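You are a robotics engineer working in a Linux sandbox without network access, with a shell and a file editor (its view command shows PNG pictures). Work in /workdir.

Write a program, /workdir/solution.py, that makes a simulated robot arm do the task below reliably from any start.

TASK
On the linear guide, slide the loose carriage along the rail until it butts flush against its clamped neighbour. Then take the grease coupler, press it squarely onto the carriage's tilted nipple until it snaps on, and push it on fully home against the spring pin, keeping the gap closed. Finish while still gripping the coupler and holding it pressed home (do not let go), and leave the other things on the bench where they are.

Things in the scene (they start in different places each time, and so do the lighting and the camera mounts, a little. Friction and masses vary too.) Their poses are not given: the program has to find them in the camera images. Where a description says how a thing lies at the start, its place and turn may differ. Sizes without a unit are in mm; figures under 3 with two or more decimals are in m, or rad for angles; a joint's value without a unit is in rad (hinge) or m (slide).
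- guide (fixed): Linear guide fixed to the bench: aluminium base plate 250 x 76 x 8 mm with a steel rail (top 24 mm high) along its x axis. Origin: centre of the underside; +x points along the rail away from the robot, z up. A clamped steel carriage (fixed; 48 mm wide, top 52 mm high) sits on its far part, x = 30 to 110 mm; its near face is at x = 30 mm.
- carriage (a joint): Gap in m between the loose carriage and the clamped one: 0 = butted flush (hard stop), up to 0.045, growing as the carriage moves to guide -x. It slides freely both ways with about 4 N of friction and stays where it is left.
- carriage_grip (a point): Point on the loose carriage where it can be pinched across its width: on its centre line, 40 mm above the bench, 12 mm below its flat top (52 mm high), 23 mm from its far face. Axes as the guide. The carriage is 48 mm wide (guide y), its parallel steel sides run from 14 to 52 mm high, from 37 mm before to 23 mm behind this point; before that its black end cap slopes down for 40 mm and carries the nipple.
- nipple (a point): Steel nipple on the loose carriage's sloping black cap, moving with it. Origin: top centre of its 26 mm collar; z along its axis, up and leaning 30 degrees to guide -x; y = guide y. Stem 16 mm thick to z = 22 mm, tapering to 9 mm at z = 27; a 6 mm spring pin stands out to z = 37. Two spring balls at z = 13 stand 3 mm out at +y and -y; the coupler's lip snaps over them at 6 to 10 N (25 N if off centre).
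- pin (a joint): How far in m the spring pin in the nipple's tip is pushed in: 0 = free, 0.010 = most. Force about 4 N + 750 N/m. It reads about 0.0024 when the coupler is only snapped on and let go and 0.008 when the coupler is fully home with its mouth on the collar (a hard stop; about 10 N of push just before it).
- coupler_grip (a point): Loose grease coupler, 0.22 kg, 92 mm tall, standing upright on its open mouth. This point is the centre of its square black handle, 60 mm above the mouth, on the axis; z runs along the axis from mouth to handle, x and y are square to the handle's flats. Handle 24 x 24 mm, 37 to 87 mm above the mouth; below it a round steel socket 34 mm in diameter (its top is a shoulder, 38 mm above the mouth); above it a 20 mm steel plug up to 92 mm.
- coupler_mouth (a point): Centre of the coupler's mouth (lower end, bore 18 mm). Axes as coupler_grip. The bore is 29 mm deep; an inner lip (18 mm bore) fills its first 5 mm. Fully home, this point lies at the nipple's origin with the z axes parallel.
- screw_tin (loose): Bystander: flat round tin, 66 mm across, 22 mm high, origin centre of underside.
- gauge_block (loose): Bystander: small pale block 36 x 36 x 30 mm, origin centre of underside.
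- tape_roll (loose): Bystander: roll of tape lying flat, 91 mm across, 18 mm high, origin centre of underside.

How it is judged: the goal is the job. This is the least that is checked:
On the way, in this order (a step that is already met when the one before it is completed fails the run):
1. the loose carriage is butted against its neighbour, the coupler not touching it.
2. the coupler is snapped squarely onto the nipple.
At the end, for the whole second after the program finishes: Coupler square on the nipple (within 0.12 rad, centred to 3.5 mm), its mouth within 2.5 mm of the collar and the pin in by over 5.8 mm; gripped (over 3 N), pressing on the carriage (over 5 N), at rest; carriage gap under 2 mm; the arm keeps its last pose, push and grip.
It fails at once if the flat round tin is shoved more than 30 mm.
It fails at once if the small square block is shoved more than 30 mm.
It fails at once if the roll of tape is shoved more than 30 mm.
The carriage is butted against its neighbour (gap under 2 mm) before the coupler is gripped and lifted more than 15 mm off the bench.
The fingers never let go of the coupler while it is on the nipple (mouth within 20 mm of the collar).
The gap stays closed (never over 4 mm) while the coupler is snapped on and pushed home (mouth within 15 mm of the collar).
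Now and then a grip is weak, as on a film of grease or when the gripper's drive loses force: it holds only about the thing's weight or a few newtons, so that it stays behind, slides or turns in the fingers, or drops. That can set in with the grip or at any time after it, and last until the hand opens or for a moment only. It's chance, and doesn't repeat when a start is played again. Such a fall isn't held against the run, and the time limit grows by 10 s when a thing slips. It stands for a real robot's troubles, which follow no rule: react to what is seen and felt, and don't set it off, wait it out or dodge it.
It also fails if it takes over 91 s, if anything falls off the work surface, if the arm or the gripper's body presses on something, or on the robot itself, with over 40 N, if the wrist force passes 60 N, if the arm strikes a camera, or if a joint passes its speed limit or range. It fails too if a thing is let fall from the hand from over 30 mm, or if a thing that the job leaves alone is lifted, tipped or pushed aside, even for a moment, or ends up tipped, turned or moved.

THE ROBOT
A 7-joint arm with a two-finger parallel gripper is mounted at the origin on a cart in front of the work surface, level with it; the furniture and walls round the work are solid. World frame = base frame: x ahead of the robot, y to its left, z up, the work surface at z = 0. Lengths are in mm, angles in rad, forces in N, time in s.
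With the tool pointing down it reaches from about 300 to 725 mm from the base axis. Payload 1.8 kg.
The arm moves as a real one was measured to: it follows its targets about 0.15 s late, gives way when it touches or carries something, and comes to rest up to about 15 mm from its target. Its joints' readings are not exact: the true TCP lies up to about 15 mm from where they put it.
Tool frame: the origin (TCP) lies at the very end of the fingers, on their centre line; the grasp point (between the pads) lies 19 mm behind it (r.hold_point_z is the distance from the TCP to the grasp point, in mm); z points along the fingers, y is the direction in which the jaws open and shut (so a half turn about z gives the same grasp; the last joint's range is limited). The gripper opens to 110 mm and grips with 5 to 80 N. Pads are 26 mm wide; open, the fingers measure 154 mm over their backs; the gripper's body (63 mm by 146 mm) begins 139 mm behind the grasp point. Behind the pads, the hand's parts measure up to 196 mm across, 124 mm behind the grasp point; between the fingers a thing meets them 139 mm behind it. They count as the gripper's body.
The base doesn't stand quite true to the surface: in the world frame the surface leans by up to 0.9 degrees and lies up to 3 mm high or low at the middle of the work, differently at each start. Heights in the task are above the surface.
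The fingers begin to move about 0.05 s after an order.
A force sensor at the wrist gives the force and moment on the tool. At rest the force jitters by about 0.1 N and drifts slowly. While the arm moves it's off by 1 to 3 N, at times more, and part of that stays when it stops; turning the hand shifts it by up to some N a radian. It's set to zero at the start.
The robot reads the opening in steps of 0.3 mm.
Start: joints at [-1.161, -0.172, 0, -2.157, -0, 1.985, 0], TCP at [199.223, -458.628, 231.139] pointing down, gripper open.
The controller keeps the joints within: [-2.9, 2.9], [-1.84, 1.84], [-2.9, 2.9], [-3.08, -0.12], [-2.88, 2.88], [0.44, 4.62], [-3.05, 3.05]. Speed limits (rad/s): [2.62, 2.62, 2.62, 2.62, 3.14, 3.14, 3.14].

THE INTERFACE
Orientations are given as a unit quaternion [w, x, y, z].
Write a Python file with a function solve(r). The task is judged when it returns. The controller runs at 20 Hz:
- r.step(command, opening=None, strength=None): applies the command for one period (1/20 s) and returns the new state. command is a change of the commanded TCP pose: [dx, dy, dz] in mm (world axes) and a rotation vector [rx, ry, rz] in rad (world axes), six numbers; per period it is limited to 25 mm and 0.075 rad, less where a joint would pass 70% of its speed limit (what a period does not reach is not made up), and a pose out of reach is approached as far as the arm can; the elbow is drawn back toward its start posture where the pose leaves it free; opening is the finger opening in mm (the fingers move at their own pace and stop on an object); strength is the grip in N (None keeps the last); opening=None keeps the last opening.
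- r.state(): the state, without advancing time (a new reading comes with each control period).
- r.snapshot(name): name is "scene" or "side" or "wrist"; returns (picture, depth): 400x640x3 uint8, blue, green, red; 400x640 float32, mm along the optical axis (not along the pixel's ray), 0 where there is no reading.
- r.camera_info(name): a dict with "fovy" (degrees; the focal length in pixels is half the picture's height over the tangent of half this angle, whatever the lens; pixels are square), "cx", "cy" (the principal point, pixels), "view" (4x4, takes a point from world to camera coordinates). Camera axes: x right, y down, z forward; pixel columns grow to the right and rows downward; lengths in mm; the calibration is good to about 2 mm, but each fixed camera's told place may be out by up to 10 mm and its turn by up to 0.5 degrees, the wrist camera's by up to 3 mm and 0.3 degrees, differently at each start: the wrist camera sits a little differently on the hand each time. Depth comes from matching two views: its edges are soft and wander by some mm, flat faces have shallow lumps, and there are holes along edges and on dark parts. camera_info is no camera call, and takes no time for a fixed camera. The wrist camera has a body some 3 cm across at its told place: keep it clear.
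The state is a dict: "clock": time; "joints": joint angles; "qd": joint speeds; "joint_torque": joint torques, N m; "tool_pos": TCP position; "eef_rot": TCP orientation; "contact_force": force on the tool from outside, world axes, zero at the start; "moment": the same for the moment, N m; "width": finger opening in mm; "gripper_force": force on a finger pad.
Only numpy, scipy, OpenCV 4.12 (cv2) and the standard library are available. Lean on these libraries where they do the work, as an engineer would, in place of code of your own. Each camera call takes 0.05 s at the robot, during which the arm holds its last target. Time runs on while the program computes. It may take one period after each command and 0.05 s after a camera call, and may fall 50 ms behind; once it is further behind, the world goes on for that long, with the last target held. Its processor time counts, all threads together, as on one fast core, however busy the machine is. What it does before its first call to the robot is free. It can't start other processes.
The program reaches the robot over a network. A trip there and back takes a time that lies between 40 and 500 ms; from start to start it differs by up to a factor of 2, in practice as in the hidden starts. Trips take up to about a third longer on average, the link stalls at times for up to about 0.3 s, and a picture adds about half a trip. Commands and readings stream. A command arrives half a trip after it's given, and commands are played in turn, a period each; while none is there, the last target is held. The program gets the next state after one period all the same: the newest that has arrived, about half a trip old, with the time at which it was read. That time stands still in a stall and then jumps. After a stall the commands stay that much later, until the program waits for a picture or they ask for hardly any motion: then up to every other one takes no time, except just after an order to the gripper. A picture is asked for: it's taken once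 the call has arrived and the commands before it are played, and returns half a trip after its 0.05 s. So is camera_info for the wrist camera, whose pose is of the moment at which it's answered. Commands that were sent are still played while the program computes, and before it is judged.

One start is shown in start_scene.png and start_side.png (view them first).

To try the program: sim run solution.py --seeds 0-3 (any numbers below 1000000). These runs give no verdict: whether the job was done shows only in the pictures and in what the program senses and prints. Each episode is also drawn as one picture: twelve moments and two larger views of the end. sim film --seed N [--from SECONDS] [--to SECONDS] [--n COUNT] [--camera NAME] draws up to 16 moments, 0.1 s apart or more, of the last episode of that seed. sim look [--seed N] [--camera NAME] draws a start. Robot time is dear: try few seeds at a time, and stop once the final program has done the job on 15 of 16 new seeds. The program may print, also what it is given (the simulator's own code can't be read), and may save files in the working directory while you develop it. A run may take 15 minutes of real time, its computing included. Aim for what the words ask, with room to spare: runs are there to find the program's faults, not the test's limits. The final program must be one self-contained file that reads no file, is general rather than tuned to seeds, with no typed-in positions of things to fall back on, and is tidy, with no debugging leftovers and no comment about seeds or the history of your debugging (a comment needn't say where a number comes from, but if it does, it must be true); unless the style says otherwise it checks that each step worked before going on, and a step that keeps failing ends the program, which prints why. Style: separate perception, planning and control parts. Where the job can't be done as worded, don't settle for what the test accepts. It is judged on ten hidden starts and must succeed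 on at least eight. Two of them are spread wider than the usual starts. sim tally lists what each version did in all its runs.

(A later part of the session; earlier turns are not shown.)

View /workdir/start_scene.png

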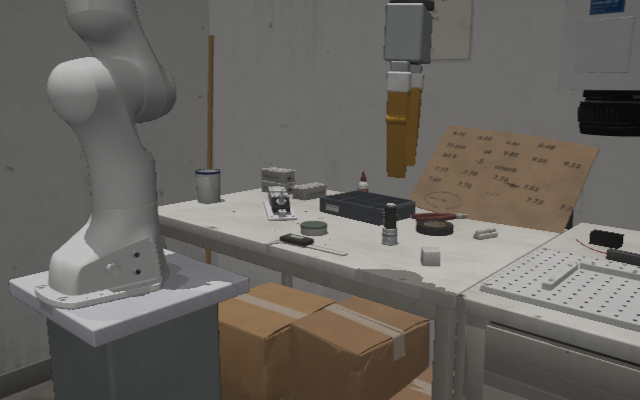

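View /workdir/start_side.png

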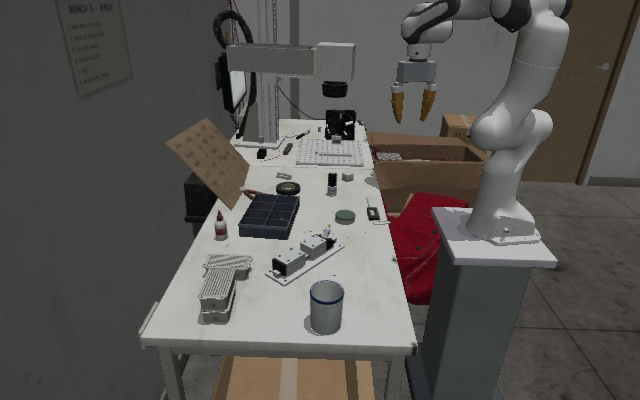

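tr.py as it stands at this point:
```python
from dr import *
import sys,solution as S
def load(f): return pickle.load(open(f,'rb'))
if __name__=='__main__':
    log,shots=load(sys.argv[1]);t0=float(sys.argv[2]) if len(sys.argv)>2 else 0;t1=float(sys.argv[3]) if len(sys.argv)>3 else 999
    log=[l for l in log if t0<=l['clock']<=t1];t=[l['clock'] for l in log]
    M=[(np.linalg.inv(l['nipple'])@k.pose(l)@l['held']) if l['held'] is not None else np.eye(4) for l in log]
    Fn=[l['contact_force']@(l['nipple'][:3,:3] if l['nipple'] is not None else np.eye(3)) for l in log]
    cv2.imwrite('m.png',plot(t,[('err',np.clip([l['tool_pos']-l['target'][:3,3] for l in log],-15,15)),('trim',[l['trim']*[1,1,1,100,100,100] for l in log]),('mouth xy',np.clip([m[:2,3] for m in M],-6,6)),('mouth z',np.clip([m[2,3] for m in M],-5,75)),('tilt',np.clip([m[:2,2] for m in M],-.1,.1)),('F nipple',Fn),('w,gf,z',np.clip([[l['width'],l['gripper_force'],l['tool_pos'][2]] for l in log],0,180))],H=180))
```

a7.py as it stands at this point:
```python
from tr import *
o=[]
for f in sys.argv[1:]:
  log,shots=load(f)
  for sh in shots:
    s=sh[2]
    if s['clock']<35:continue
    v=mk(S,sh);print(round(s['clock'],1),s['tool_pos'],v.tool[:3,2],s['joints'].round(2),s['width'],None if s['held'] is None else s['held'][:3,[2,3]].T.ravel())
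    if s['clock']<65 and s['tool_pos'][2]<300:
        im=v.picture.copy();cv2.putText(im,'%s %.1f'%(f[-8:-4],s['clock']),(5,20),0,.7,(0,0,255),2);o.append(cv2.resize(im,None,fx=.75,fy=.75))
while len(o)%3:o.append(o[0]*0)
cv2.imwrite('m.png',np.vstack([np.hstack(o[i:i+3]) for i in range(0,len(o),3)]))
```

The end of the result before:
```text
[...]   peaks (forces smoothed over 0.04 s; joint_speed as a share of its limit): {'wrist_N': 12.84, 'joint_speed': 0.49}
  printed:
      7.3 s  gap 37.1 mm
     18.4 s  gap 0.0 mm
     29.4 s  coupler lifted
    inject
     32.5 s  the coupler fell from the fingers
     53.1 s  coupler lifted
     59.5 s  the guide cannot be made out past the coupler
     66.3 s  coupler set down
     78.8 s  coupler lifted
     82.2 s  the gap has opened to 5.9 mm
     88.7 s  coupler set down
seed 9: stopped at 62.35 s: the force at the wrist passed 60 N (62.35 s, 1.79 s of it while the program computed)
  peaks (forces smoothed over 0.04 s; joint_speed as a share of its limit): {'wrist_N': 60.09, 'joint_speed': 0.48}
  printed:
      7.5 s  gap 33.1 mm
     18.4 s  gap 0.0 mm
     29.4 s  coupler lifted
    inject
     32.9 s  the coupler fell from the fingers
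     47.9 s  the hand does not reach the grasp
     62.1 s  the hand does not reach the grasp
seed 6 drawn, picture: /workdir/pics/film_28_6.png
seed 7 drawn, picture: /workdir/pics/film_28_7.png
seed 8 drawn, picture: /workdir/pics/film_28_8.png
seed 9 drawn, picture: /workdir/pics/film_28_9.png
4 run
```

```bash
cd /workdir; sed -i "s/s\['clock'\]<65/s['clock']<85/" a7.py; python3 a7.py $(grep -o 'data/r_[0-9]*.pkl' out.txt);  sim film --seed 9 --from 40 --to 62.3 --n 16 --camera wrist;sim film --seed 8 --from 56 --to 84 --n 16 --camera side
```

View /workdir/m.png

View /workdir/pics/film_28_9.png

```text
40.4 [ 609.787 -181.309   79.622] [-0.383 -0.53  -0.756] [ 0.05  0.82 -0.07 -1.24 -0.51  1.6   2.34] 63.92 None
47.8 [ 597.132 -201.418   32.612] [-0.347 -0.539 -0.768] [ 0.13  0.79 -0.21 -1.43 -0.45  1.81  2.32] 21.76 None
53.0 [474.908 223.426 154.577] [-0.302 -0.227 -0.926] [ 0.31  0.37  0.2  -1.64 -0.12  1.62 -0.07] 21.76 [-0.813 -0.    -0.582 47.825  0.889 24.855]
56.9 [450.051 311.024  80.017] [-0.103 -0.808 -0.58 ] [ 0.95  1.08 -0.09 -0.87 -0.42  1.13 -0.55] 21.76 [-0.814  0.    -0.581 48.089  0.739 24.838]
70.6 [507.304 394.825 134.729] [-0.082 -0.472 -0.878] [ 0.89  1.38 -1.74 -0.11  1.38  0.98 -0.74] 63.92 None
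40.3 [399.474 -76.192  73.928] [ 0.421  0.497 -0.759] [ 0.47 -0.51 -1.18 -2.85  0.49  2.61 -2.  ] 63.92 None
47.6 [426.848 -46.457  26.079] [ 0.416  0.494 -0.764] [ 0.97 -0.45 -1.51 -2.8   0.78  2.79 -2.22] 21.76 None
52.0 [430.832  67.194 149.127] [-0.298 -0.197 -0.934] [ 0.16  0.06  0.08 -2.08 -0.13  1.8  -0.27] 21.76 [-0.813 -0.    -0.583 48.65  -0.983 25.633]
55.4 [417.326 163.416  75.374] [-0.665 -0.448 -0.598] [ 0.45  0.88  0.03 -1.21 -0.13  1.16 -0.06] 21.76 [-0.813 -0.    -0.582 48.983 -0.768 25.812]
65.5 [427.408 176.43  108.603] [-0.327 -0.248 -0.912] [ 0.5   0.26 -0.06 -1.93 -0.07  1.77 -0.08] 63.92 None
73.8 [420.157 166.07   77.214] [-0.313 -0.211 -0.926] [ 0.45  0.24 -0.03 -2.04 -0.06  1.9  -0.07] 21.76 None
76.8 [414.775  69.59  154.873] [ 0.099  0.053 -0.994] [ 0.29 -0.45 -0.15 -2.65 -0.04  2.31 -0.34] 21.76 [-0.402 -0.    -0.916 24.384 -0.298 41.119]
82.2 [434.863  80.138 132.209] [ 0.118  0.063 -0.991] [ 0.22 -0.35 -0.07 -2.65  0.03  2.42 -0.42] 21.76 [-0.402 -0.    -0.916 24.302 -0.655 41.191]
89.9 [454.261  95.256  90.765] [ 0.109  0.06  -0.992] [ 0.22 -0.2  -0.03 -2.61  0.06  2.54 -0.42] 21.76 [-0.407 -0.    -0.913 24.672 -0.409 40.993]
picture: /workdir/pics/part_1_9.png
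picture: /workdir/pics/part_2_8.png
```

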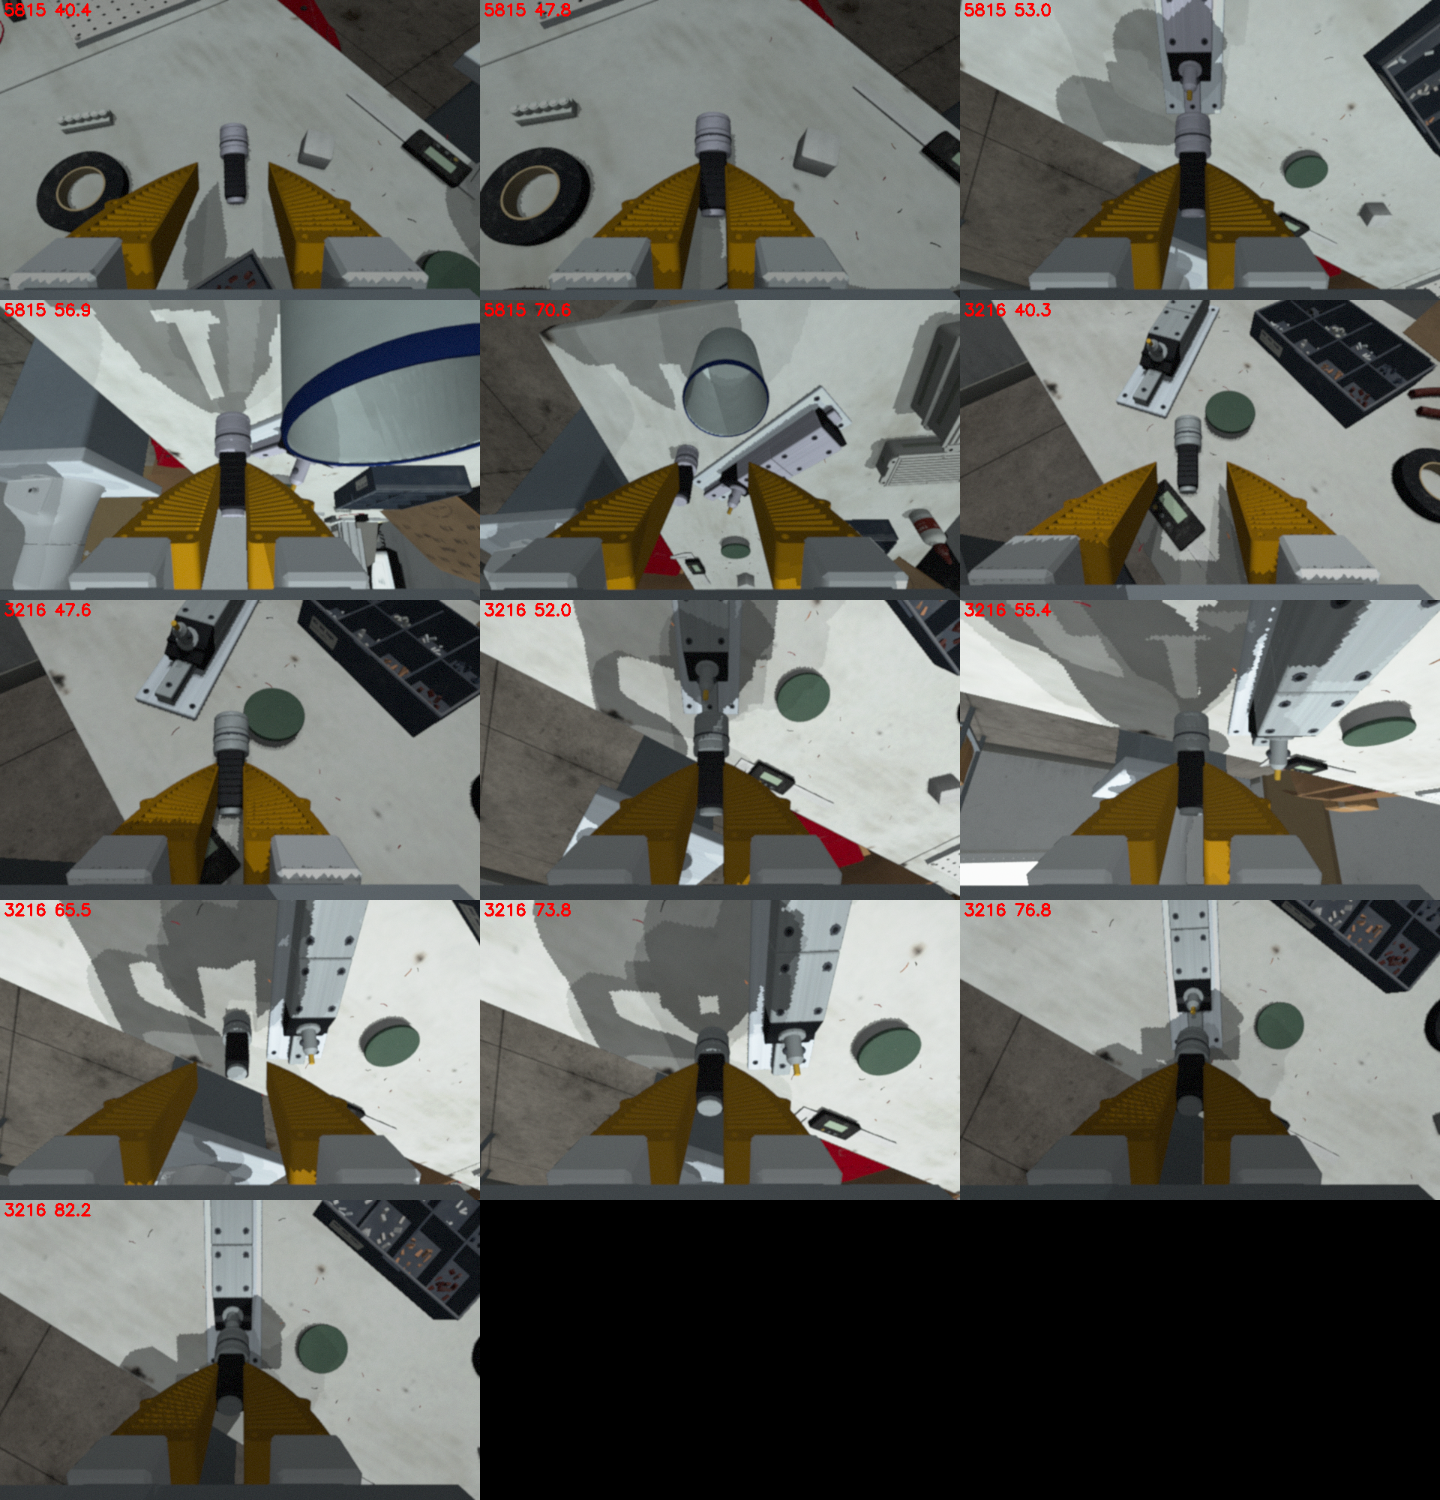

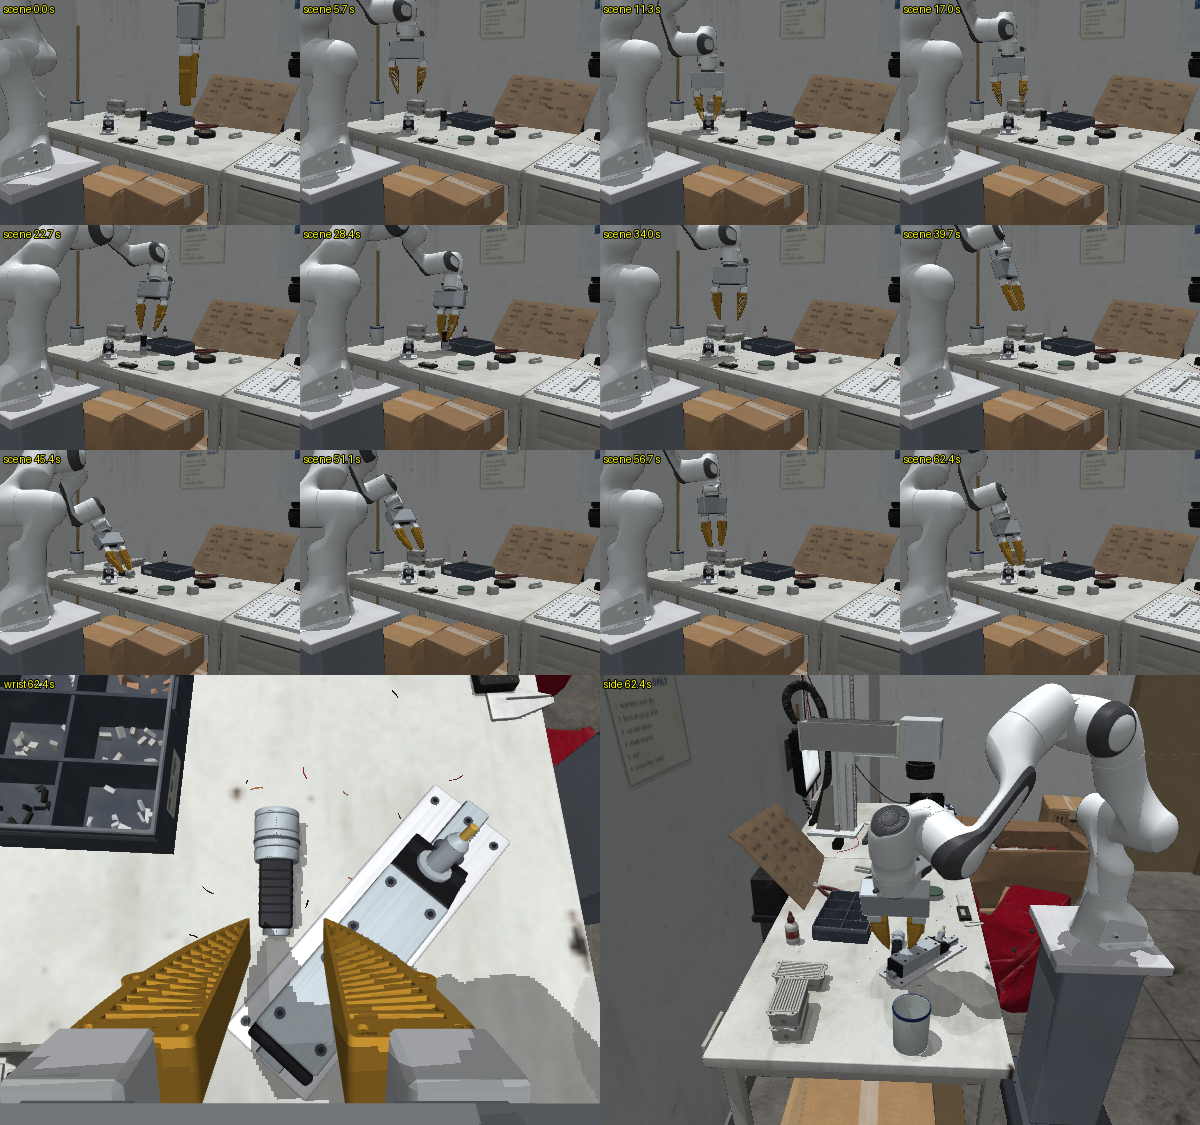

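View /workdir/pics/part_2_8.png

```bash
cd /workdir; python3 tr.py data/r_227943216.pkl 30 78
```

View /workdir/m.png

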